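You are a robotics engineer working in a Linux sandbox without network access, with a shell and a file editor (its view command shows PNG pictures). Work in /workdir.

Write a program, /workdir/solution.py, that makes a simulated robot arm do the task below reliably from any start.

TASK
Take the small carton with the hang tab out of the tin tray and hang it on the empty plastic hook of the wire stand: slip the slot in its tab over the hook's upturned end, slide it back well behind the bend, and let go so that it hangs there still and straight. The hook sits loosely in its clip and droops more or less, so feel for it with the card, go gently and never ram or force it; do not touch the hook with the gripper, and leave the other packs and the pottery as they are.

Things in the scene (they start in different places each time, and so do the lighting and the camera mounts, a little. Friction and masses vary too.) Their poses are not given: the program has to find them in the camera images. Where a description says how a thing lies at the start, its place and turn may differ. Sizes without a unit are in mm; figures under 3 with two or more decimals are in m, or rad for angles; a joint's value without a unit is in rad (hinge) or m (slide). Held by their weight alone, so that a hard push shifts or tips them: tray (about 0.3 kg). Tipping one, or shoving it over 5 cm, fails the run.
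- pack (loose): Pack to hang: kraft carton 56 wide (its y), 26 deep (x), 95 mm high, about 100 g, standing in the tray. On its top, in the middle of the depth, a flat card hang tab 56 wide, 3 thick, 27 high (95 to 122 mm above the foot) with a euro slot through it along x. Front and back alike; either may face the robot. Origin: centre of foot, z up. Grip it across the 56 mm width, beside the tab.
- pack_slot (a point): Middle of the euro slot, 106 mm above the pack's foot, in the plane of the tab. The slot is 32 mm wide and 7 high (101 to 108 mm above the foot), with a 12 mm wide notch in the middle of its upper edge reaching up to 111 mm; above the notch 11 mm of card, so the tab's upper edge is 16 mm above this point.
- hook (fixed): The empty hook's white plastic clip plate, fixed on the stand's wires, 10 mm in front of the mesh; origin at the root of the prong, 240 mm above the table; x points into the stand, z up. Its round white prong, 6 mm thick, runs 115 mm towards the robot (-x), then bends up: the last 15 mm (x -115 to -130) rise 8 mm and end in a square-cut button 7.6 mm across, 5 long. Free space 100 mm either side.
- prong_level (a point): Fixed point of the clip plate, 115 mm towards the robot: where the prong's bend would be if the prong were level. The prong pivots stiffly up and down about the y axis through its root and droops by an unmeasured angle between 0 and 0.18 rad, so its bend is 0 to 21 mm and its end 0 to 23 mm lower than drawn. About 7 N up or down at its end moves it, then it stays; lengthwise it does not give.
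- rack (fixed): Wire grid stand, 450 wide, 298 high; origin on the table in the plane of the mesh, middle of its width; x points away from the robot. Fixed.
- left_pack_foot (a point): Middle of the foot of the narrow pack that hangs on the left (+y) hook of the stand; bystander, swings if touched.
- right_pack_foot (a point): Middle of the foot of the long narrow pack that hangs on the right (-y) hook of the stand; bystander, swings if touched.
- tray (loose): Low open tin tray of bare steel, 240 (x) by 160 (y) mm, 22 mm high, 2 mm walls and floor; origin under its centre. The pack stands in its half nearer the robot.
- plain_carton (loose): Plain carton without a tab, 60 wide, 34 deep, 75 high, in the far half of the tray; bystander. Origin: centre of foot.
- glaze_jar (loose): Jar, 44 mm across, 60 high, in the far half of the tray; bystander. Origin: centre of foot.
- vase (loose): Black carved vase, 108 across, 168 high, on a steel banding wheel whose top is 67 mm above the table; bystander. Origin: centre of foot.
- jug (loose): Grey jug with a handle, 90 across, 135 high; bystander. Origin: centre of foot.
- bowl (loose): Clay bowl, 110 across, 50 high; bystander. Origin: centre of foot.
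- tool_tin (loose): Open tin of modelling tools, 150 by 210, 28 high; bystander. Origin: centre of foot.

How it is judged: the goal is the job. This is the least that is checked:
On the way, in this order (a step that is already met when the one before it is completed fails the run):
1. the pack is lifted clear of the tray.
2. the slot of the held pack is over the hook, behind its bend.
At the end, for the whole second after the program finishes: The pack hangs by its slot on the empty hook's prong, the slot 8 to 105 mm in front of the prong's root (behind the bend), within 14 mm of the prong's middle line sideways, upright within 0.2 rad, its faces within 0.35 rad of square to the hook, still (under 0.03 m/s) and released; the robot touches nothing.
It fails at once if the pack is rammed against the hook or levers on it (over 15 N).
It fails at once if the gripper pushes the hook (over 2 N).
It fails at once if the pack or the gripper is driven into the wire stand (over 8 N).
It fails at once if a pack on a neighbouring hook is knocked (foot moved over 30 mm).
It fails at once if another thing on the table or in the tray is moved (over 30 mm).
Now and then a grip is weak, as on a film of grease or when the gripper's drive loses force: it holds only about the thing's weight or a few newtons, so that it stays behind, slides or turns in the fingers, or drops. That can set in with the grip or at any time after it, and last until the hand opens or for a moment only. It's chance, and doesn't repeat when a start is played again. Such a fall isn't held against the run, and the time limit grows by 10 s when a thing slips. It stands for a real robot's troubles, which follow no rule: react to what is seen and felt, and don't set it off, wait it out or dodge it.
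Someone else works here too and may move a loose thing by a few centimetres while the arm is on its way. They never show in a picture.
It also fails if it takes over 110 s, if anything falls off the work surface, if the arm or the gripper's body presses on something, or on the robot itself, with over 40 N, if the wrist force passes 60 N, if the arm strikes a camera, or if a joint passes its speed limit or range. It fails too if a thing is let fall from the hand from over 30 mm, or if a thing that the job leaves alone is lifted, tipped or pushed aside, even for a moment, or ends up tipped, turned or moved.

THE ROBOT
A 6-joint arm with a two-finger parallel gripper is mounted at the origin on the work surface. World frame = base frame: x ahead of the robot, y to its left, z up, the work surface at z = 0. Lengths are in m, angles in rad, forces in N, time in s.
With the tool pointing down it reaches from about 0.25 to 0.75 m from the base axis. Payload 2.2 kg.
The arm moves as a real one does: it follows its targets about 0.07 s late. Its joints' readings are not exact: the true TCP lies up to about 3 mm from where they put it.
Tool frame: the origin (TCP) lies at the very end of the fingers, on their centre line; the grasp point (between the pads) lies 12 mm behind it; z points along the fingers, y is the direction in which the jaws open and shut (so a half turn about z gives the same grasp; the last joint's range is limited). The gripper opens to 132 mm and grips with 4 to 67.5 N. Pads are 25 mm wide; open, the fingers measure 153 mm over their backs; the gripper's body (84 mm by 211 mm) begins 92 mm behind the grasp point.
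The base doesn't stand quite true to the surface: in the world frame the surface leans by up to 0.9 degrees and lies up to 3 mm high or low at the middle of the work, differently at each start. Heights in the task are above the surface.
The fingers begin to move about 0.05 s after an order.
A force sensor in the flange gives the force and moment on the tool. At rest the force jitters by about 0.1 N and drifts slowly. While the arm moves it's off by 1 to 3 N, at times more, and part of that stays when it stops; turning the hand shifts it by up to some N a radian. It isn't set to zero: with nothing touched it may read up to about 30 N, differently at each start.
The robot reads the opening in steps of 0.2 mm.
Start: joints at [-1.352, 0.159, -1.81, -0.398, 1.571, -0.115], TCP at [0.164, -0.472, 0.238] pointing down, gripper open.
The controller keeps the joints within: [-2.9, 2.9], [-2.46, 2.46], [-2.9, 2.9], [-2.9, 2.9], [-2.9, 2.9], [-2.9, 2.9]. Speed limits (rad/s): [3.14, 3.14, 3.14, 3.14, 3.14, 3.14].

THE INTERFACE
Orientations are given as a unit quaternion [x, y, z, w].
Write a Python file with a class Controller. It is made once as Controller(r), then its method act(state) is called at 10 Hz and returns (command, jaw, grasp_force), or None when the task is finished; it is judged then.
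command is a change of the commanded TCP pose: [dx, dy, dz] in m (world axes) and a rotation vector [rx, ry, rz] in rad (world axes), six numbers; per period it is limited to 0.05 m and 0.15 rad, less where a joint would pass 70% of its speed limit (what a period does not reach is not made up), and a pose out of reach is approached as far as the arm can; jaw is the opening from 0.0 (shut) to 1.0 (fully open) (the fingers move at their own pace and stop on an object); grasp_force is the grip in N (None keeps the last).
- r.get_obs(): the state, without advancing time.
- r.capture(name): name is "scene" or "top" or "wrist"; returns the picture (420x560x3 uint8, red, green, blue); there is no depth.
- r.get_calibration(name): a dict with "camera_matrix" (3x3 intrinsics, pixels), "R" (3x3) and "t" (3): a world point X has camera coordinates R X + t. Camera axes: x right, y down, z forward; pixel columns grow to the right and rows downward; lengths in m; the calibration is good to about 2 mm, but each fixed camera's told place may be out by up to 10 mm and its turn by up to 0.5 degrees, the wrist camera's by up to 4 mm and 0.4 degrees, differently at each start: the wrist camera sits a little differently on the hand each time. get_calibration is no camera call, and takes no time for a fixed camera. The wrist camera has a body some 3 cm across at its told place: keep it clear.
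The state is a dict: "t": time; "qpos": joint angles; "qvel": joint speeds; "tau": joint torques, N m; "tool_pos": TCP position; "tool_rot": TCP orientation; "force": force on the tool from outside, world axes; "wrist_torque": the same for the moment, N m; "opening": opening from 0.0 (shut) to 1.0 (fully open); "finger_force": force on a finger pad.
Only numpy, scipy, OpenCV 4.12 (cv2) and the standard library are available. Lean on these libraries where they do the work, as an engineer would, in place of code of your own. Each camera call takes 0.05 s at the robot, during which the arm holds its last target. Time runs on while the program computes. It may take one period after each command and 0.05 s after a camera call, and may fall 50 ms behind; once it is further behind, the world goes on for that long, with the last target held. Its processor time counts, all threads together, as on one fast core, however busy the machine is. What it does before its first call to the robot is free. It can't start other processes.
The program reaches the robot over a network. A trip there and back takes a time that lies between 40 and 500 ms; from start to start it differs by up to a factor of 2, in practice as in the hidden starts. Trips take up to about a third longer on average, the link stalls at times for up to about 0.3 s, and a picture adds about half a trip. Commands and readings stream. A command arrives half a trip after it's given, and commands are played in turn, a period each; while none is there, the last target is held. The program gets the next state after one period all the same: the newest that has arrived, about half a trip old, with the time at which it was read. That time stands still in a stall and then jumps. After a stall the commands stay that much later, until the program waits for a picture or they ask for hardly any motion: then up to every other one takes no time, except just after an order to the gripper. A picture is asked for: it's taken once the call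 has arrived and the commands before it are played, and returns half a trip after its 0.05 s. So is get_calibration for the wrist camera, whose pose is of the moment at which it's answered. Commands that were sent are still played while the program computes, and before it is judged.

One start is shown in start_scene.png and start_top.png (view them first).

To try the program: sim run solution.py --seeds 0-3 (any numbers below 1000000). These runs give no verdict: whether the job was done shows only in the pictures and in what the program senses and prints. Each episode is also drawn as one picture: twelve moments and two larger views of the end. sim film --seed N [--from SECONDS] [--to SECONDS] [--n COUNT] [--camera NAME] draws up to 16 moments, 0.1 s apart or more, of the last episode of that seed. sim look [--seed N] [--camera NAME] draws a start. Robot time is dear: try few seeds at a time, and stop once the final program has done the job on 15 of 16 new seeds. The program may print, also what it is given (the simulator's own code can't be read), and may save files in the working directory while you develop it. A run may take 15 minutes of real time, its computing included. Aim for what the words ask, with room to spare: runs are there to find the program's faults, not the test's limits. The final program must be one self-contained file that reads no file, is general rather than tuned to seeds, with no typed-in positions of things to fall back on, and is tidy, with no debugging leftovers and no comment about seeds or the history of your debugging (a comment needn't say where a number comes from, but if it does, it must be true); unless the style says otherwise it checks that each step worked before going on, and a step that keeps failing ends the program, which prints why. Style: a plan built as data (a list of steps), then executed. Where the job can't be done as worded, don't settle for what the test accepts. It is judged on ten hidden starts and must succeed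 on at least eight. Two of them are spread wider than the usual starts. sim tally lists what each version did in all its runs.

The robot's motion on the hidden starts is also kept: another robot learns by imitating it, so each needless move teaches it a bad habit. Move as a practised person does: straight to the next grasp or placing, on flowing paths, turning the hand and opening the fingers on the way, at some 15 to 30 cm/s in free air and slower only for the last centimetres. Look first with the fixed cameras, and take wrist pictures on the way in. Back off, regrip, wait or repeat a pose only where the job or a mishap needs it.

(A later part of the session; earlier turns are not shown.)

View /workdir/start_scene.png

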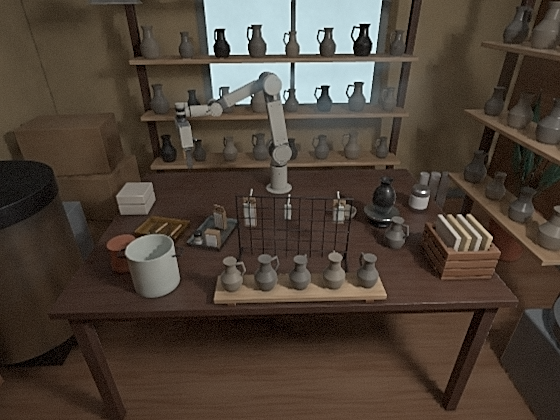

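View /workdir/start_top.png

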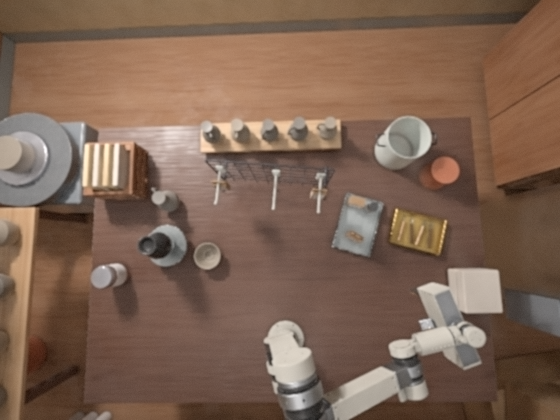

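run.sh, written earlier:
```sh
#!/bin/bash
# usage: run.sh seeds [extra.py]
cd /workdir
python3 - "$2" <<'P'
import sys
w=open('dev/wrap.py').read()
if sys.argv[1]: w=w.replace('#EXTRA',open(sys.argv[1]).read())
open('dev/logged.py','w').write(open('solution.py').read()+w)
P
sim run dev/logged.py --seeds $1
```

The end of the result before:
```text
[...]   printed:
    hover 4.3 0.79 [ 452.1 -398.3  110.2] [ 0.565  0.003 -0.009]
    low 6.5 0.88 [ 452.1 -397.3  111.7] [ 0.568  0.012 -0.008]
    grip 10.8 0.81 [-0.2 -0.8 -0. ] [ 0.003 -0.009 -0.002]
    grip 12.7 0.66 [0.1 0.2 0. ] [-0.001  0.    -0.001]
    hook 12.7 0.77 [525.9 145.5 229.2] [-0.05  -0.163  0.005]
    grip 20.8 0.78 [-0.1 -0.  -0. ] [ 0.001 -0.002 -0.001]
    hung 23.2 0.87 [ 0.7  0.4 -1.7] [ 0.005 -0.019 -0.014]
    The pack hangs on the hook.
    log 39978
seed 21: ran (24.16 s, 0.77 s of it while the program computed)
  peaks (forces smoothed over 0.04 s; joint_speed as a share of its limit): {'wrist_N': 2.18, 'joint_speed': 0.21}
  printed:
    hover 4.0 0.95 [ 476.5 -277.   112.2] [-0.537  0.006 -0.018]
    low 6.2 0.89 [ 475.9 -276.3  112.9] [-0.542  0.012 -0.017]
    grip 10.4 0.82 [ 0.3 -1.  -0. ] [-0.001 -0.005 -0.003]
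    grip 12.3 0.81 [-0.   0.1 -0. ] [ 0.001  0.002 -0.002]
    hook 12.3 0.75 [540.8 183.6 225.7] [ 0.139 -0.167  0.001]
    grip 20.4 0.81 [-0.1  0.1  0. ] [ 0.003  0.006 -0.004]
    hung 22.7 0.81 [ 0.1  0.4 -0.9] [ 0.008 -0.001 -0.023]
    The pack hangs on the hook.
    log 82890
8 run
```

```bash
cd /workdir && cat solution.py | head -520
```

```bash
cd /workdir && cat solution.py | tail -n +521; cat dev/run.sh dev/wrap.py dev/rp.py
```

```text
"""Take the tabbed carton out of the tray and hang it on the empty hook of the wire stand.

The top camera finds the pack and the hook roughly. The wrist camera then measures both by fitting
their outlines, so that the error of its mounting cancels between the two. The card is leaned square
to the hook's upturned end and eased over it while the wrist force is watched.

Poses are 4x4 matrices; lengths in m, angles in rad, forces in N. The job itself is PLAN, at the end.
"""
import itertools
from collections import namedtuple

import cv2
import numpy as np
from scipy import ndimage, optimize
from scipy.spatial.transform import Rotation

MM = 0.001
PERIOD = 0.1
MAX_OPENING = 0.132

PACK_WIDTH = 0.056
SLOT_HEIGHT = 0.106      # above the pack's foot
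TRAY_FLOOR = 0.002
UPTURN = np.arctan2(8, 15)
END_LENGTH = 0.0205      # from the button's face to the bend
PRONG_LENGTH = 0.115     # from the bend to the root

GRIP_BELOW_SLOT = 0.040  # of the fingertips
GRIP_FORCE = 10.0
JAW_WIDE = 0.096
JAW_RELEASE = 0.080
FAST = 0.25
TURN_RATE = 0.9


class Failure(Exception):
    """A step did not work. `resume` names the step to go on from; None ends the program."""

    def __init__(self, why, resume=None):
        super().__init__(why)
        self.resume = resume


# ---------------------------------------------------------------- geometry

def pose(position=(0, 0, 0), yaw=0.0, pitch=0.0, roll=0.0):
    return pose_from(position, Rotation.from_euler("ZYX", [yaw, pitch, roll]))


def pose_from(position, rotation):
    matrix = np.eye(4)
    matrix[:3, :3], matrix[:3, 3] = rotation.as_matrix(), position
    return matrix


def rotation_of(matrix):
    return Rotation.from_matrix(matrix[:3, :3])


def yaw_of(matrix):
    """Heading of a frame, taken from its y axis so that pitching does not affect it."""
    return np.arctan2(-matrix[0, 1], matrix[1, 1])


def transform(matrix, points):
    return np.asarray(points) @ matrix[:3, :3].T + matrix[:3, 3]


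def unit(vectors):
    return vectors / np.linalg.norm(vectors, axis=-1, keepdims=True)


def heading(yaw):
    """Level unit vectors along and across a heading."""
    return np.array([np.cos(yaw), np.sin(yaw)]), np.array([-np.sin(yaw), np.cos(yaw)])


def lattice(*axes):
    return np.stack(np.meshgrid(*axes, indexing="ij"), -1)


def span(reach, step):
    return np.arange(-round(reach / step), round(reach / step) + 1) * step


inverse = np.linalg.inv
POINT_DOWN = pose(roll=np.pi)


class View:
    """A picture and the camera that took it. `clear` marks the pixels that the hand does not cover."""

    def __init__(self, image, intrinsics, camera_pose):
        self.image = image.astype(np.float32)
        self.eye = camera_pose[:3, 3]
        self.projection = np.asarray(intrinsics) @ inverse(camera_pose)[:3]
        self.clear = np.ones(image.shape[:2], np.float32)

    def project(self, points):
        pixels = transform(self.projection, points)
        return pixels[..., :2] / pixels[..., 2:]

    def cover(self, corners):
        cv2.fillConvexPoly(self.clear, cv2.convexHull(self.project(corners).astype(np.int32)), 0)


def camera_pose(calibration):
    return inverse(pose_from(calibration["t"], Rotation.from_matrix(calibration["R"])))


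def sample(image, pixels):
    """Values at a 2-D array of pixel positions; zero outside the image."""
    return cv2.remap(image, pixels.astype(np.float32), None, cv2.INTER_LINEAR)


# ---------------------------------------------------------------- finding things from above

CELL = 0.004
TABLE = lattice(np.arange(0.2, 0.88, CELL), np.arange(-0.66, 0.66, CELL))


def plan_view(view, height):
    """The picture laid out over TABLE as if all it shows were at the given height."""
    return sample(view.image, view.project(np.dstack([TABLE, np.full(TABLE.shape[:2], height)])))


def warmth(colours):
    return (colours[..., 0] - colours[..., 2]) / (colours.sum(-1) + 30)


def rectangle(offsets, yaw, length, width, aside=0.0):
    along, across = heading(yaw)
    inside = np.minimum(length / 2 - abs(offsets @ along), width / 2 - abs(offsets @ across - aside))
    return np.clip(inside / CELL + 0.5, 0, 1).astype(np.float32)


def mean_over(values, window):
    return cv2.filter2D(values, -1, window / window.sum(), borderType=cv2.BORDER_REPLICATE)


def best_turn(score, yaws):
    """For each cell, the best score(yaw) and the yaw that gives it."""
    scores = np.array([score(yaw) for yaw in yaws])
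    return scores.max(0), yaws[scores.argmax(0)]


def rectangle_contrast(values, length, width, rim):
    """For each cell, how much a rectangle centred there stands out from its rim, and its yaw."""
    reach = span(np.hypot(length, width) / 2 + 1.5 * rim, CELL)
    offsets = lattice(reach, reach)

    def score(yaw):
        inner = rectangle(offsets, yaw, length, width)
        return mean_over(values, inner) - mean_over(values, rectangle(offsets, yaw, length + 2 * rim, width + 2 * rim) - inner)

    return best_turn(score, np.radians(np.arange(-90, 90, 7.5)))


def peaks(score, yaw, floor, spacing):
    at = (score == ndimage.maximum_filter(score, round(spacing / CELL))) & (score > floor)
    return list(zip(score[at], TABLE[at], yaw[at]))


def spot_pack(view):
    """Rough pose of the pack: the kraft oblong in the near half of a grey tray with a carton in its far half."""
    floor = warmth(plan_view(view, 0.01))
    wood = np.median(floor)
    grey = np.clip((0.55 * wood - floor) / (0.4 * wood), 0, 1)
    kraft, kraft_yaw = rectangle_contrast(np.clip(warmth(plan_view(view, 0.08)) / wood, 0, 1.2), 0.028, 0.064, 0.012)
    found = []
    for score, centre, yaw in peaks(*rectangle_contrast(grey, 0.24, 0.16, 0.025), 0.25, 0.1):
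        outward = heading(yaw)[0] * np.sign(heading(yaw)[0] @ centre)
        near = kraft * rectangle(TABLE - (centre - 0.05 * outward), yaw, 0.11, 0.13)
        far = kraft * rectangle(TABLE - (centre + 0.08 * outward), yaw, 0.09, 0.15)
        at = np.unravel_index(near.argmax(), near.shape)
        if 0.28 < np.linalg.norm(TABLE[at]) < 0.76:
            found.append((score ** 2 * near.max() * far.max(), pose([*TABLE[at], TRAY_FLOOR + SLOT_HEIGHT], kraft_yaw[at])))
    if not found:
        raise Failure("no tray with a pack in the top picture", "survey")
    return max(found, key=lambda entry: entry[0])[1]


def spot_hook(view):
    """Rough pose of the empty hook: the bare white bar between two with kraft on them."""
    height, droop = 0.235, 0.09
    colours = plan_view(view, height)
    white = np.log(colours.min(-1) + 10)
    yellow = cv2.blur(PackModel.feature(colours), (3, 3))
    offsets = lattice(span(0.07, CELL), span(0.07, CELL))

    def score(yaw):
        left, bar, right = (mean_over(white, rectangle(offsets, yaw, 0.13, 0.006, aside)) for aside in (0.015, 0, -0.015))
        return bar - np.maximum(left, right)

    bars = sorted(peaks(*best_turn(score, np.radians(span(30, 3))), 0.1, 0.075), key=lambda bar: bar[1][1])

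    def kraft_at(centre, yaw):
        return (yellow * rectangle(TABLE - centre, yaw, 0.1, 0.06)).max()

    rows = []
    for right, (strength, centre, yaw), left in itertools.combinations(bars, 3):
        along, across = heading(yaw)
        to_left, to_right = left[1] - centre, right[1] - centre
        spaced = min(to_left @ across, -to_right @ across) > 0.1 and 0.33 < (to_left - to_right) @ across < 0.42
        abreast = max(abs(to_left @ along), abs(to_right @ along)) < 0.05
        parallel = max(abs(left[2] - yaw), abs(right[2] - yaw)) < 0.13
        if spaced and abreast and parallel:
            loaded = min(kraft_at(*left[1:]), kraft_at(*right[1:])) / max(kraft_at(centre, yaw), 0.3)
            rows.append((left[0] * strength * right[0] * loaded, pose([*(centre - 0.068 * along), height], yaw, -droop)))
    if not rows:
        raise Failure("no row of three hooks in the top picture", "survey")
    return max(rows, key=lambda entry: entry[0])[1]


# ---------------------------------------------------------------- fitting outlines in wrist pictures
#
# A model gives outline(eye): points on the edges seen from `eye`, their normals, which point away from
# the side that is high in the model's feature(image), and the sign of the step in whiteness along the normal
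# (0 where that depends on the background). All in the model's own frame.

def whiteness(colours):
    """High for white plastic and paper, even on their shaded side; low for wood and kraft."""
    red, green, blue = np.moveaxis(colours, -1, 0)
    return 80 * np.log(blue + 20) - 1500 * (red - green) / (red + green + 20)


def box_edges(low, high, spacing):
    """Points along the edges of a box, and the edges' directions."""
    points, directions = [], []
    for axis in range(3):
        axes = [sorted({low[i], high[i]}) for i in range(3)]
        axes[axis] = np.arange(low[axis] + 0.7 * spacing, high[axis] - spacing / 2, spacing)
        points.append(lattice(*axes).reshape(-1, 3))
        directions.append(np.tile(np.eye(3)[axis], (len(points[-1]), 1)))
    return np.vstack(points), np.vstack(directions)


class PackModel:
    """Carton, tab and a white label on either face. Origin in the middle of the slot."""

    ROUNDING = np.array([1.8, 0.6]) * MM    # of the carton's and the tab's edges
    BOXES = np.array([[[-13, -28, 0], [13, 28, 95]], [[-1.5, -28, 95], [1.5, 28, 122]]]) * MM - [0, 0, SLOT_HEIGHT]
    LABEL = np.array([[13.4, -23.2, 6.5], [13.4, 23.2, 87.3]]) * MM - [0, 0, SLOT_HEIGHT]
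    EDGES = [np.vstack(part) for part in zip(*(box_edges(*box, 2 * MM) for box in BOXES))]
    LABEL_EDGES = box_edges(*LABEL, 3 * MM)

    @staticmethod
    def feature(image):
        """Yellowness, in which kraft exceeds the tray, the table and the label."""
        return (image[..., 1] - image[..., 2]) / (image.sum(-1) + 30) / 0.05

    @classmethod
    def is_hit(cls, eye, rays):
        to_faces = (cls.BOXES[:, :, None] - eye) / rays
        return (to_faces.min(1).max(-1) < to_faces.max(1).min(-1)).any(0)

    @classmethod
    def outline(cls, eye):
        points, directions = cls.EDGES
        normals = unit(np.cross(directions, points - eye))
        ahead, behind = (cls.is_hit(eye, points - eye + side * 0.05 * MM * normals) for side in (1, -1))
        rim = ahead != behind
        points, normals = points[rim], np.where(ahead[:, None], -normals, normals)[rim]
        rounding = cls.ROUNDING[(points[:, 2] > cls.BOXES[0, 1, 2]).astype(int)]
        points = points - (rounding * (abs(normals).sum(1) - 1))[:, None] * normals
        white = np.zeros(len(points))
        if abs(eye[0]) > 0.04:
            label, directions = cls.LABEL_EDGES
            inward = np.cross(directions, [1, 0, 0])
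            inward *= np.sign(((cls.LABEL.mean(0) - label) * inward).sum(1))[:, None]
            label = label * [np.sign(eye[0]), 1, 1]
            across = unit(np.cross(directions, label - eye))
            across *= np.sign((across * inward).sum(1))[:, None]
            points, normals = np.vstack([points, label]), np.vstack([normals, across])
            white = np.r_[white, np.ones(len(label))]
        return points, normals, white


class HookModel:
    """Button, upturned end and prong. Origin in the button's face, x along the prong towards its root."""

    END_AXIS = np.array([np.cos(UPTURN), 0, -np.sin(UPTURN)])
    BEND = END_LENGTH * END_AXIS
    BUTTON_RADIUS, PRONG_RADIUS = 3.8 * MM, 3 * MM

    @staticmethod
    def feature(image):
        return whiteness(image) / 120

    @classmethod
    def outline(cls, eye):
        points, normals = [], []
        for start, axis, stations, radius in ((0, cls.END_AXIS, np.linspace(1, 4, 5), cls.BUTTON_RADIUS),
                                              (0, cls.END_AXIS, np.linspace(7, 17.5, 12), cls.PRONG_RADIUS),
                                              (cls.BEND, np.array([1.0, 0, 0]), np.linspace(3, 80, 36), cls.PRONG_RADIUS)):
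            centres = start + stations[:, None] * MM * axis
            sideways = unit(np.cross(axis, centres - eye))
            points += [centres + radius * sideways, centres - radius * sideways]
            normals += [sideways, -sideways]
        sideways = unit(np.cross(cls.END_AXIS, eye))
        angles = np.linspace(-0.9, 0.9, 13)[:, None]
        points.append(cls.BUTTON_RADIUS * (np.cos(angles) * np.cross(sideways, cls.END_AXIS) + np.sin(angles) * sideways))
        normals.append(np.tile(-cls.END_AXIS, (len(angles), 1)))
        points = np.vstack(points)
        return points, np.vstack(normals), -np.ones(len(points))


def search(model, views, candidates, shifts, depth=1.5 * MM):
    """The candidate pose, moved by one of the shifts (world axes), whose outline has the most contrast."""
    features = [cv2.GaussianBlur(model.feature(view.image), (0, 0), 1.0) for view in views]
    shifts = shifts.reshape(-1, 1, 3)
    best_score, best = -np.inf, None
    for candidate in candidates:
        score = 0
        for view, feature in zip(views, features):
            points, normals, _ = model.outline(transform(inverse(candidate), view.eye))
            points, normals = points[::3], normals[::3]
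            inner, outer = (transform(candidate, points + side * depth * normals) for side in (-1, 1))
            across = view.project(outer) - view.project(inner)
            pixels = view.project(inner + shifts)
            contrast = np.clip(sample(feature, pixels) - sample(feature, pixels + across), -1, 1)
            score = score + (contrast * sample(view.clear, pixels) * sample(view.clear, pixels + across)).mean(1) / len(views)
        if score.max() > best_score:
            best_score, best = score.max(), pose(shifts[score.argmax(), 0]) @ candidate
    return best, best_score


Edges = namedtuple("Edges", "points pixels normals weights sought")


def match_edges(model, view, placed, reach):
    """For each outline point, the strongest edge within `reach` pixels along its normal."""
    points, normals, white = model.outline(transform(inverse(placed), view.eye))
    pixels = view.project(transform(placed, points))
    normals = unit(view.project(transform(placed, points + 0.1 * MM * normals)) - pixels)
    step, margin = 0.25, 6
    offsets = span(reach + margin * step, step)
    lines = pixels[:, None] + offsets[:, None] * normals[:, None]
    visible = sample(view.clear, lines).min(1) > 0.99
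    colours = sample(view.image, lines)
    slope = ndimage.gaussian_filter1d(np.dstack([colours, whiteness(colours)]), 2.5, axis=1, order=1) / step
    strength = np.where(white[:, None] == 0, np.linalg.norm(slope[..., :3], axis=-1), white[:, None] * slope[..., 3])
    peak = strength[:, margin:-margin].argmax(1) + margin
    before, top, after = (strength[np.arange(len(peak)), peak + k] for k in (-1, 0, 1))
    offset = offsets[peak] + step * 0.5 * (before - after) / np.minimum(before - 2 * top + after, -1e-6)
    good = visible & (top > 5) & (top >= before) & (top >= after)
    pixels = pixels + offset[:, None] * normals
    return Edges(points[good], pixels[good], normals[good], np.sqrt(np.minimum(top[good] / 50, 1)), visible.sum())


def refine(model, views, start, sigma, prior=None, reaches=(4, 3, 2, 1.5)):
    """Fit the outline to the pictures' edges; returns the pose and the share of the outline that matches.

    `sigma` is the uncertainty of the prior pose in its own frame: three shifts, then three turns.
    Pictures before the last may be out by about a pixel row, from the error in the camera's turn.
    """
    prior = start if prior is None else prior
    sigma = np.asarray(sigma, float)

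    def placed(x):
        return prior @ pose_from(x[:3] * sigma[:3], Rotation.from_rotvec(x[3:6] * sigma[3:]))

    def misses(x):
        at = placed(x)
        return [((view.project(transform(at, edges.points)) + [0, x[6] * (view is not views[-1])] - edges.pixels) * edges.normals).sum(1)
                for view, edges in zip(views, matches)]

    def residuals(step):
        miss = np.concatenate(misses(x + step)) / (0.3 * reach)
        return np.r_[0.4 * reach * weights * np.sign(miss) * np.sqrt(np.log1p(miss ** 2)), x + step]

    offset = inverse(prior) @ start
    x = np.r_[offset[:3, 3] / sigma[:3], rotation_of(offset).as_rotvec() / sigma[3:], 0.0]
    for reach in reaches:
        matches = [match_edges(model, view, placed(x), reach) for view in views]
        weights = np.concatenate([edges.weights for edges in matches])
        x = x + optimize.least_squares(residuals, np.zeros(7), ftol=1e-4).x
    return placed(x), min((abs(miss) < 0.8).sum() / max(edges.sought, 40) for miss, edges in zip(misses(x), matches))


MATCH = 0.5    # share of the pack's outline that must be found in the picture


def locate_standing_pack(view, guess, reach):
    """The upright pack, within `reach` of where it was thought to be."""
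    found = guess
    for shift, turn in (((reach, 3 * MM), (0.72, 0.12)), ((9 * MM, 1.5 * MM), (0.16, 0.04))):
        found, _ = search(PackModel, [view], [found @ pose(yaw=yaw) for yaw in span(*turn)],
                          lattice(span(*shift), span(*shift), [0.0]))
    return refine(PackModel, [view], found, [0.01, 0.01, 0.002, 0.008, 0.008, 0.1])


def measure_standing_pack(view, guess):
    """The upright pack from close by, its height included."""
    axes = np.array([guess[:3, 0], guess[:3, 1], unit(guess[:3, 3] - view.eye)])
    found, _ = search(PackModel, [view], [guess], lattice(span(5 * MM, MM), span(5 * MM, MM), span(0.014, 2 * MM)) @ axes, MM)
    return refine(PackModel, [view], found, [0.01, 0.01, 0.01, 0.008, 0.008, 0.1], pose(found[:3, 3], yaw_of(guess)), (3, 2, 1.5, 1.5))


def measure_held_pack(view, expected):
    """The pack between the pads, taking it that it has not slid."""
    found, _ = search(PackModel, [view], [expected], span(5 * MM, MM)[:, None] * expected[:3, 1])
    return refine(PackModel, [view], found, [MM, 0.005, 0.02 * MM, 0.003, 0.01, 0.008], expected)


def locate_slipped_pack(view, expected):
    """The pack after sliding or turning between the pads."""
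    found = expected
    for turn, forward, down in (((0.8, 0.08), (0.03, 2 * MM), np.arange(-45, 6, 3) * MM),
                                ((0.08, 0.02), (4 * MM, MM), span(6 * MM, 1.5 * MM))):
        found, _ = search(PackModel, [view], [found @ pose(pitch=pitch) for pitch in span(*turn)],
                          lattice(span(*forward), [0.0], down) @ expected[:3, :3].T)
    return refine(PackModel, [view], found, [0.005, MM, 0.005, 0.003, 0.05, 0.003])


def measure_hook(side, front, guess):
    """The hook: its direction from the front view, then its distance and droop from both."""
    found, _ = search(HookModel, [front], [guess @ pose(yaw=yaw) for yaw in span(0.08, 0.04)],
                      lattice(span(0.039, 1.5 * MM), span(0.039, 1.5 * MM), [0.0]))
    found, _ = refine(HookModel, [front], found, [0.005, 0.005, 1e-5, 1e-4, 1e-4, 0.05])
    found, _ = search(HookModel, [side, front], [found @ pose(pitch=pitch) for pitch in span(0.12, 0.02)],
                      span(0.035, 0.7 * MM)[:, None] * unit(found[:3, 3] - front.eye), MM)
    return refine(HookModel, [side, front], found, [0.01, 0.01, 0.01, 0.005, 0.08, 0.06])


# ---------------------------------------------------------------- the arm

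def smooth_path(poses, speeds, blend):
    """One pose per period through the given poses, with corners, start and stop rounded over `blend` seconds."""
    first = rotation_of(poses[0])
    knots = np.array([np.r_[p[:3, 3], (rotation_of(p) * first.inv()).as_rotvec()] for p in poses])
    legs = np.diff(knots, axis=0)
    durations = np.maximum(np.linalg.norm(legs[:, :3], axis=1) / speeds, np.linalg.norm(legs[:, 3:], axis=1) / TURN_RATE)
    times = np.r_[0, np.cumsum(durations + 1e-6)]
    fine = 10
    periods = int(np.ceil((times[-1] + blend) / PERIOD))
    clock = np.linspace(-blend / 2, times[-1] + blend / 2, periods * fine + 1)
    track = np.column_stack([np.interp(clock, times, column) for column in knots.T])
    window = np.hanning(2 * int(blend / 2 / (clock[1] - clock[0])) + 1)
    track = ndimage.convolve1d(track, window / window.sum(), axis=0, mode="nearest")
    return [pose_from(row[:3], Rotation.from_rotvec(row[3:]) * first) for row in track[fine::fine]]


class Arm:
    """Motions are generators that yield one command per period; `state` is renewed between them."""

    FINGER = lattice([-0.0125, 0.0125], [0, 0.014], [-0.1, 0]).reshape(-1, 3)
    BODY_ROW = 320    # the gripper's body fills the wrist picture below this row

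    def __init__(self, robot):
        self.robot = robot
        self.state = robot.get_obs()
        self.target = self.tool
        self.jaw = MAX_OPENING
        self.intrinsics = self.mount = None

    @property
    def tool(self):
        return pose_from(self.state["tool_pos"], Rotation.from_quat(self.state["tool_rot"]))

    @property
    def opening(self):
        return self.state["opening"] * MAX_OPENING

    @property
    def force(self):
        return np.asarray(self.state["force"])

    def command(self, target):
        change = np.r_[target[:3, 3] - self.target[:3, 3], (rotation_of(target) * rotation_of(self.target).inv()).as_rotvec()]
        self.target = target
        return change, self.jaw / MAX_OPENING, GRIP_FORCE

    def hold(self, periods):
        for _ in range(periods):
            yield self.command(self.target)

    def path(self, poses, speeds=FAST, blend=0.6):
        return smooth_path([self.target, *poses], np.asarray(speeds), blend)

    def move(self, poses, speeds=FAST, blend=0.6):
        for target in self.path(poses, speeds, blend):
            yield self.command(target)

    def close(self):
        """Close until the fingers press on something or have met."""
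        self.jaw = 0.0
        before = np.inf
        for _ in range(20):
            yield from self.hold(1)
            if self.state["finger_force"] > 0.5 * GRIP_FORCE and before - self.opening < 0.012 or self.opening < 5 * MM:
                return
            before = self.opening

    def open(self, width):
        self.jaw = width
        for _ in range(20):
            yield from self.hold(1)
            if self.opening > width - 0.012:
                return
        raise Failure("the fingers do not open")

    def set_down(self, depth):
        """Sink by up to `depth`, stopping when what is held is felt to stand."""
        yield from self.hold(3)
        rest = self.force
        for command in self.move([pose([0, 0, -depth]) @ self.target], 0.012, 0.2):
            yield command
            if self.force[2] - rest[2] > 3:
                yield self.command(self.tool)
                return

    def top_view(self):
        calibration = self.robot.get_calibration("top")
        return View(self.robot.capture("top"), calibration["camera_matrix"], camera_pose(calibration))

    def read_mount(self):
        calibration = self.robot.get_calibration("wrist")
        self.state = self.robot.get_obs()
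        self.intrinsics, self.mount = calibration["camera_matrix"], inverse(self.tool) @ camera_pose(calibration)
```

```text

    def look(self, settle=2):
        """A wrist picture, taken once the arm has caught up with its target."""
        yield from self.hold(settle)
        image = self.robot.capture("wrist")
        self.state = self.robot.get_obs()
        view = View(image, self.intrinsics, self.tool @ self.mount)
        view.clear[self.BODY_ROW:] = 0
        for side in (1, -1):
            view.cover(transform(self.tool, (self.FINGER + [0, self.opening / 2, 0]) * [1, side, 1]))
        return view


# ---------------------------------------------------------------- the job

class Job:
    """The steps. `pack` and `hook` are poses in the world, `grip` is the held pack's pose in the tool frame."""

    LEAN = 0.34              # of the card towards the stand, about square to the upturned end
    SIGHTING_GAP = 0.058     # between card and button while the hook is measured
    STEREO_BASE = 0.085
    THREADED = -0.008        # the gap once the button is through the slot
    HANG_POINT = HookModel.BEND + [0.053, 0, 0]
    CONTACT_STIFFNESS = 10000.0

    def __init__(self, arm):
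        self.arm = arm
        self.pack = self.hook = self.rough_hook = self.grip = self.home = None
        self.side_view = self.threading_turn = None
        self.side = 0            # of the hook on which the tray lies
        self.has_slipped = False
        self.bias = np.zeros(3)  # commanded less measured position of the slot

    # ---- poses

    def grasp_pose(self, back=0.0, up=0.0):
        return pose(self.pack[:3, 3], yaw_of(self.pack)) @ pose([-back, 0, up - GRIP_BELOW_SLOT]) @ POINT_DOWN

    def slot(self, tool):
        return transform(tool, self.grip[:3, 3])

    def slot_on_hook(self, tool):
        return transform(inverse(self.hook), self.slot(tool))

    def slot_at(self, point, turn):
        """The tool pose, turned as given, that puts the slot at a point of the hook's frame."""
        return pose(transform(self.hook, point)) @ turn @ pose(-self.grip[:3, 3])

    def turn_for(self, lean):
        """The turn of the tool that squares the held pack to the hook, leaning as given."""
        return pose(yaw=yaw_of(self.hook), pitch=lean) @ pose_from([0, 0, 0], rotation_of(self.grip).inv())

    def before_button(self, gap, aside=0.0):
        return self.slot_at(-gap * HookModel.END_AXIS + [0, aside, 0], self.threading_turn)

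    def clear_of_hooks(self):
        """A way point between tray and hook that keeps the pack in front of the neighbouring prong."""
        return self.before_button(self.SIGHTING_GAP + 0.015, self.side * 0.2)

    # ---- watching the grip

    def check_held(self):
        if self.arm.opening < PACK_WIDTH - 5 * MM:
            raise Failure("the pack has left the fingers", "look for the pack")

    def regauge_grip(self, view):
        """Renew `grip` from a picture; returns how far the pack has slid and turned, or None if it has not."""
        self.check_held()
        tool = self.arm.tool
        expected = tool @ self.grip
        found, match = measure_held_pack(view, expected)
        change = inverse(expected) @ found
        self.note("grip", match, change)
        if match > MATCH and abs(change[0, 3]) < 1.6 * MM and rotation_of(change).magnitude() < 0.04:
            self.grip = inverse(tool) @ found
            return None
        found, match = locate_slipped_pack(view, expected)
        change = inverse(expected) @ found
        self.note("slip", match, change)
        if match < MATCH - 0.1:
            return np.inf, np.inf
        self.grip = inverse(tool) @ found
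        return np.linalg.norm(change[:3, 3]), rotation_of(change).magnitude()

    def check_grip(self, view):
        """One small slip is lived with; a large or a second one calls for a new grip."""
        slip = self.regauge_grip(view)
        if slip is not None:
            if self.has_slipped or slip[0] > 0.012 or slip[1] > 0.12:
                raise Failure("the pack is slipping in the fingers", "put the pack back")
            self.has_slipped = True

    # ---- picking up

    def survey(self):
        view = self.arm.top_view()
        self.arm.read_mount()
        self.pack, self.rough_hook = spot_pack(view), spot_hook(view)
        yield from ()

    def approach_pack(self):
        self.arm.jaw = JAW_WIDE
        yield from self.arm.move([self.grasp_pose(back=0.02, up=0.095)])
        view = yield from self.arm.look(1)
        found, match = locate_standing_pack(view, self.pack, 0.066)
        self.note("hover", match, found)
        if match < MATCH:
            raise Failure("the pack is not to be seen under the hand", "look for the pack")
        self.pack = found

    def straddle_pack(self):
        arm = self.arm
        way = [above for above in [self.grasp_pose(up=0.068)] if above[2, 3] < arm.target[2, 3]]
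        yield from arm.move(way + [self.grasp_pose()], 0.14, blend=0.5)
        view = yield from arm.look()
        found, match = measure_standing_pack(view, self.pack)
        self.note("low", match, found)
        if match < MATCH:
            raise Failure("the pack is not between the fingers", "approach the pack")
        self.pack = self.home = found

    def grasp(self):
        arm = self.arm
        yield from arm.close()
        if abs(arm.opening - PACK_WIDTH) > 3 * MM:
            why = f"the fingers closed to {arm.opening / MM:.0f} mm, not on the pack's width"
            yield from arm.open(JAW_WIDE)
            raise Failure(why, "approach the pack")
        x, _, z = transform(inverse(arm.tool), self.pack[:3, 3])
        lean = rotation_of(POINT_DOWN @ inverse(arm.tool) @ self.pack).as_euler("ZYX")[1]
        self.grip = pose([x, 0, z]) @ POINT_DOWN @ pose(pitch=lean)
        self.has_slipped = False

    # ---- measuring the hook

    def carry(self):
        """To the first of two viewpoints; the hand keeps its turn from here until the button is through."""
        arm = self.arm
        self.hook = self.rough_hook
        self.threading_turn = self.turn_for(self.LEAN)
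        self.side = np.sign(self.slot_on_hook(arm.target)[1])
        way = [pose([0, 0, 0.09]) @ arm.target, self.clear_of_hooks(), self.before_button(self.SIGHTING_GAP, self.side * self.STEREO_BASE)]
        for command in arm.move(way, [0.18, FAST, FAST]):
            yield command
            self.check_held()
        self.side_view = yield from arm.look()
        self.check_grip(self.side_view)

    def face_hook(self):
        arm = self.arm
        yield from arm.move([self.before_button(self.SIGHTING_GAP)], 0.18)
        view = yield from arm.look(3)
        self.check_grip(view)
        found, match = measure_hook(self.side_view, view, self.hook)
        self.note("hook", match, found)
        if match < 0.35:
            raise Failure("the hook is not to be seen", "look at the hook again")
        self.hook = found
        self.bias = self.slot(arm.target) - self.slot(arm.tool)
        if self.has_slipped:
            raise Failure("a slip has made the slot's height uncertain", "feel for the button")

    # ---- hanging

    def ease(self, poses, speeds, blocked):
        """Follow a path closely, giving way to force across it; False as soon as blocked(push, direction) holds.

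        Force is counted from where the path turns slow, since the sensor is off while the arm moves fast.
        """
        arm = self.arm
        path = smooth_path([pose(-self.bias) @ arm.target, *poses], np.array(speeds), 0.3)
        line = np.array([self.slot(target) for target in path])
        ahead = np.gradient(line, axis=0)
        slow = np.linalg.norm(ahead, axis=1) < 0.032 * PERIOD
        ahead = unit(ahead + 1e-9)
        rest, give = arm.force, np.zeros(3)
        for count, target in enumerate(path):
            yield arm.command(pose(self.bias + give) @ target)
            self.check_held()
            slot, push = self.slot(arm.tool), arm.force - rest
            at = np.linalg.norm(line[:count + 1] + give - slot, axis=1).argmin()
            if not slow[at:].all():
                rest = rest + 0.5 * push
                continue
            if blocked(push, ahead[at]):
                return False
            across = np.eye(3) - np.outer(ahead[at], ahead[at])
            excess = np.linalg.norm(across @ push) - 1.5
            if excess > 0:
                give = np.clip(give + 0.05 * MM * excess * unit(across @ push), -3 * MM, 3 * MM)
            elif at > 0:
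                self.bias = self.bias + 0.1 * np.clip(across @ (line[at] + give - slot), -MM, MM)
        self.hook = pose(give) @ self.hook
        return True

    def thread(self):
        """In along the upturned end, creeping where the card could meet the button."""
        arm = self.arm
        start = -self.slot_on_hook(arm.target) @ HookModel.END_AXIS
        legs = [(gap, speed) for gap, speed in ((0.028, 0.1), (0.014, 0.05), (0.008, 0.025), (0.004, 0.012),
                                                (-0.003, 0.005), (self.THREADED, 0.01)) if gap < start]
        passed = yield from self.ease([self.before_button(gap) for gap, _ in legs], [speed for _, speed in legs],
                                      lambda push, ahead: -push @ ahead > 2.8 or np.linalg.norm(push) > 6)
        if not passed:
            raise Failure("the card met the button", "feel for the button")

    def slide(self):
        """Over the bend and along the prong, bringing the pack upright on the way."""
        arm = self.arm
        stations = [(HookModel.BEND, 0.75 * self.LEAN, 0.014), (self.HANG_POINT, 0.0, 0.027)]
        stations = [station for station in stations[:1] if station[0][0] > self.slot_on_hook(arm.target)[0]] + stations[1:]
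        rest = arm.force
        passed = yield from self.ease([self.slot_at(point, self.turn_for(lean)) for point, lean, _ in stations],
                                      [speed for *_, speed in stations], lambda push, _: np.linalg.norm(push) > 7)
        if not passed:
            relief = pose(2 * MM * unit(arm.force - rest))
            self.hook = relief @ self.hook
            yield from arm.move([relief @ pose(self.bias) @ arm.tool], 0.05, blend=0.1)
            yield from arm.hold(6)
            raise Failure("the card binds on the prong", "slide the pack back")
        slip = self.regauge_grip((yield from arm.look()))
        offset = self.slot_on_hook(arm.tool) - HookModel.BEND
        if slip == (np.inf, np.inf) or offset[0] < 0.015 or np.linalg.norm(offset[1:]) > 9 * MM:
            raise Failure("the slot is not on the prong", "withdraw")

    def release(self):
        arm = self.arm
        self.pack = pose(self.slot(arm.tool), yaw_of(self.hook))
        yield from arm.open(JAW_RELEASE)
        yield from arm.move([pose([0, 0, 0.08] - 0.02 * self.pack[:3, 0]) @ arm.target], 0.16)
        view = yield from arm.look(1)
        found, _ = search(PackModel, [view], [self.pack @ pose(pitch=pitch) for pitch in span(0.1, 0.05)],
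                          lattice(span(0.045, 1.5 * MM), span(4.5 * MM, 1.5 * MM), [0.0]) @ self.hook[:3, :3].T)
        found, match = refine(PackModel, [view], found, [0.005, 0.005, 0.003, 0.05, 0.05, 0.1])
        self.note("hung", match, inverse(self.pack) @ found)
        if match < MATCH - 0.1:
            raise Failure("the pack is not hanging on the hook", "look for the pack")

    # ---- remedies

    def feel_for_button(self):
        """Raise the carton's shoulder until it touches the button from below, which gives the button's height."""
        arm = self.arm
        gap, shoulder = 5.5 * MM, PackModel.BOXES[0, 1, 2]
        yield from arm.move([pose(self.bias - [0, 0, 2 * MM]) @ self.before_button(gap + MM)], 0.06, blend=0.2)
        view = yield from arm.look(4)
        self.check_grip(view)
        forward, _, up = (arm.tool @ self.grip)[:3, :3].T
        level = pose(self.bias) @ self.before_button(gap)
        rest, touches = arm.force, []

        def feel():
            push = (rest - arm.force) @ up
            if push > 1.2:
                touches.append(self.slot(arm.tool) @ up - push / self.CONTACT_STIFFNESS)

        for command in arm.move([pose(3 * MM * up) @ level, pose(14 * MM * up) @ level], [0.008, 0.0025], blend=0.2):
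            yield command
            feel()
            if touches:
                break
        back = pose((arm.target - level)[:3, 3] - 7.5 * MM * up - 3 * MM * forward) @ level
        for target in arm.path([back], 0.05, blend=0.1) + [back] * 5:
            yield arm.command(target)
            feel()
        if not touches:
            raise Failure("the carton does not bear on the button", "put the pack back")
        slope = max(-self.hook[:3, :3] @ HookModel.END_AXIS @ up, 0)
        error = max(touches) + shoulder + HookModel.BUTTON_RADIUS + 5 * MM * slope - self.hook[:3, 3] @ up
        sight = unit(self.hook[:3, 3] - view.eye)
        self.note("FELT", error * 1e3, self.hook)
        self.hook = pose(sight * error / (sight @ up)) @ self.hook

    def look_at_hook_again(self):
        """Take the side view anew, from a little higher, so that other things lie behind the hook."""
        self.hook = pose([0, 0, 0.012]) @ self.hook
        yield from self.arm.move([self.before_button(self.SIGHTING_GAP, self.side * self.STEREO_BASE)], 0.18)
        self.side_view = yield from self.arm.look()

    def withdraw(self):
        """Back along the prong with the hand on the track it came in by."""
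        away = pose(self.arm.tool[:3, 3] - self.slot_at(self.HANG_POINT, self.turn_for(0.0))[:3, 3])
        way = [away @ self.slot_at(point, self.turn_for(0.0)) for point in (HookModel.BEND, [-0.015, 0, 0])]
        if not (yield from self.ease(way, [0.025, 0.02], lambda push, _: np.linalg.norm(push) > 7)):
            raise Failure("the pack is caught on the hook")

    def put_back(self):
        """Stand the pack where it was taken from, for a new grip."""
        arm = self.arm
        self.check_held()
        down = pose(self.home[:3, 3], yaw_of(self.home)) @ inverse(self.grip)
        way = [self.clear_of_hooks(), pose([0, 0, 0.07]) @ down, pose([0, 0, 0.008]) @ down]
        if -self.slot_on_hook(arm.target)[0] < 0.04:
            way.insert(0, pose(-0.05 * self.hook[:3, 0]) @ arm.target)
        for command in arm.move(way, [FAST] * (len(way) - 1) + [0.12]):
            yield command
            self.check_held()
        yield from arm.set_down(0.016)
        yield from arm.open(JAW_WIDE)
        self.pack = self.home

    def look_for_pack(self):
        arm = self.arm
        arm.jaw = MAX_OPENING
        yield from arm.move([pose([0, 0, 0.32 - arm.target[2, 3]]) @ arm.target])
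        yield from arm.look()
        raise Failure("lost")

    def note(self, name, match, p):
        print(name, round(self.arm.state["t"], 1), round(match, 2), (p[:3, 3] * 1e3).round(1), rotation_of(p).as_euler("ZYX").round(3))


Step = namedtuple("Step", "name action then", defaults=[None])
TRIES = 3

PLAN = [
    Step("survey", Job.survey),
    Step("approach the pack", Job.approach_pack),
    Step("straddle the pack", Job.straddle_pack),
    Step("grasp", Job.grasp),
    Step("carry", Job.carry),
    Step("face the hook", Job.face_hook),
    Step("thread the slot", Job.thread),
    Step("slide the pack back", Job.slide),
    Step("release", Job.release, then="done"),
    # Remedies, reached only when a step fails.
    Step("feel for the button", Job.feel_for_button, then="thread the slot"),
    Step("look at the hook again", Job.look_at_hook_again, then="face the hook"),
    Step("withdraw", Job.withdraw, then="put the pack back"),
    Step("put the pack back", Job.put_back, then="straddle the pack"),
    Step("look for the pack", Job.look_for_pack, then="approach the pack"),
]


def execute(plan, job):
    names = [step.name for step in plan]
    failures = dict.fromkeys(names, 0)
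    name = names[0]
    while name != "done":
        index = names.index(name)
        try:
            yield from plan[index].action(job)
            name = plan[index].then or names[index + 1]
        except Failure as failure:
            failures[name] += 1
            if failure.resume is None or failures[name] > TRIES:
                print(f"Stopped at '{name}': {failure}.")
                return
            print(f"'{name}': {failure}; going on with '{failure.resume}'.")
            name = failure.resume
    print("The pack hangs on the hook.")


class Controller:
    def __init__(self, robot):
        self.arm = Arm(robot)
        self.commands = execute(PLAN, Job(self.arm))

    def act(self, state):
        self.arm.state = state
        return next(self.commands, None)
#!/bin/bash
# usage: run.sh seeds [extra.py]
cd /workdir
python3 - "$2" <<'P'
import sys
w=open('dev/wrap.py').read()
if sys.argv[1]: w=w.replace('#EXTRA',open(sys.argv[1]).read())
open('dev/logged.py','w').write(open('solution.py').read()+w)
P
sim run dev/logged.py --seeds $1

import pickle, os
_LOG={'states':[],'pics':[],'steps':[]}
class _R:
    def __init__(s,r): s.r=r
    def get_obs(s): return s.r.get_obs()
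    def get_calibration(s,n):
        c=s.r.get_calibration(n);_LOG['cal_'+n]=c;return c
    def capture(s,n):
        im=s.r.capture(n);_LOG['pics'].append((n,_LOG.get('step'),im,s.r.get_obs(),_J and (_J[0].pack,_J[0].hook,_J[0].grip)));return im
_J=[]
def _wrap(st):
    def f(job):
        _LOG['step']=st.name;_J[:]=[job];yield from st.action(job)
    return st._replace(action=f)
#EXTRA
PLAN=[_wrap(s) for s in PLAN]
_C=Controller
class Controller(_C):
    def __init__(s,r): super().__init__(_R(r))
    def act(s,st):
        try: c=super().act(st)
        except Exception:
            import traceback;traceback.print_exc();c=None
        j=_J[0]
        _LOG['states'].append((_LOG['step'],st,s.arm.target,j.hook,j.grip))
        if c is None:
            _LOG['mount']=s.arm.mount;_LOG['K']=s.arm.intrinsics
            k='%05d'%(abs(_LOG['cal_top']['t'][0])*1e7%1e5);print('log',k)
            pickle.dump(_LOG,open(f'/workdir/data/r_{k}.pkl','wb'))
        return c
import sys;sys.path.insert(0,'/workdir')
from solution import *
import pickle,glob,time
np.set_printoptions(suppress=True,linewidth=200,precision=2)
def load(k,d=''): return pickle.load(open(f'/workdir/data/{d}r_{k}.pkl','rb'))
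def toolof(st): return pose_from(st['tool_pos'],Rotation.from_quat(st['tool_rot']))
def views(L):
    out=[]
    for n,step,im,st,j in L['pics']:
        if n!='wrist': continue
        T=toolof(st);v=View(im,L['K'],T@L['mount']);v.clear[Arm.BODY_ROW:]=0
        for side in(1,-1): v.cover(transform(T,(Arm.FINGER+[0,st['opening']*.066,0])*[1,side,1]))
        v.step,v.st,v.tool,v.before=step,st,T,j
        v.after=next(((s[3],s[4]) for s in L['states'] if s[1]['t']>st['t']),L['states'][-1][3:5])
        out.append(v)
    return out
def draw(v,items,crop=None,z=2):
    x0,y0,x1,y1=crop or (0,0,560,420)
    im=cv2.resize(v.image[y0:y1,x0:x1].astype(np.uint8),None,fx=z,fy=z,interpolation=cv2.INTER_CUBIC)
    for m,p,c in items:
        if p is None: continue
        P=m.outline(transform(inverse(p),v.eye))[0]
        for u in v.project(transform(p,P)):
            x,y=np.round((u-[x0,y0]+.5)*z-.5).astype(int)
            if 0<=y<im.shape[0] and 0<=x<im.shape[1]: im[y:y+1+(z>2),x:x+1+(z>2)]=c
    cv2.putText(im,'%s %.1f'%(v.step,v.st['t']),(3,14),0,.5,(255,255,0))
    return im
def sh(n,m,p): print(' ',n,np.round(m,2),(p[:3,3]*1e3).round(1),['%.3f'%a for a in rotation_of(p).as_euler('ZYX')])
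def trace(L,steps,every=1):
    f0=None
    for step,st,tg,hook,grip in L['states'][::every]:
        if step not in steps: continue
        A=pose(hook[:3,3],yaw_of(hook),0.4)
        if f0 is None: f0=st['force']
        print(step,'%.2f'%st['t'],'cmd',(inverse(A)@tg@grip)[:3,3]*1e3,'meas',(inverse(A)@toolof(st)@grip)[:3,3]*1e3,'F',A[:3,:3].T@(st['force']-f0),'%.1f %.1f'%(st['finger_force'],st['opening']*132))
def fk(q):
    R1=Rotation.from_euler('z',q[0]);R2=R1*Rotation.from_euler('y',q[1]);R3=R2*Rotation.from_euler('y',-q[2]);R4=R3*Rotation.from_euler('y',q[3])
    Rt=R4*Rotation.from_euler('x',S5*(q[4]-np.pi/2))
    p=np.array([0,0,.2472])+R1.apply([0,.0572,0])+R2.apply([0,0,.3709])+R3.apply([0,0,.2933])+R4.apply([0,0,.1677])
    Rt=R4*Rotation.from_euler('z',S5*(q[4]-np.pi/2))*Rotation.from_euler('y',-np.pi/2)*Rotation.from_euler('x',np.pi)*Rotation.from_euler('z',S6*q[5])
    return pose_from(p+Rt.apply([0,0,.2614]),Rt)
def ik(T,q):
    def r(q):
        A=fk(q);return np.r_[A[:3,3]-T[:3,3],(rotation_of(A)*rotation_of(T).inv()).as_rotvec()]
    return optimize.least_squares(r,q).x
S5=S6=1
TRUTH={'32161':1.4,'46186':-2.05,'42704':-2.0,'53877':-1.5,'53792':-2.2,'46807':-.63,'63032':.04,'33703':-1.27,'13666':-2.14,'93608':.89,'04559':-1.23,'05351':-2.04,'14562':-5.5}
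```

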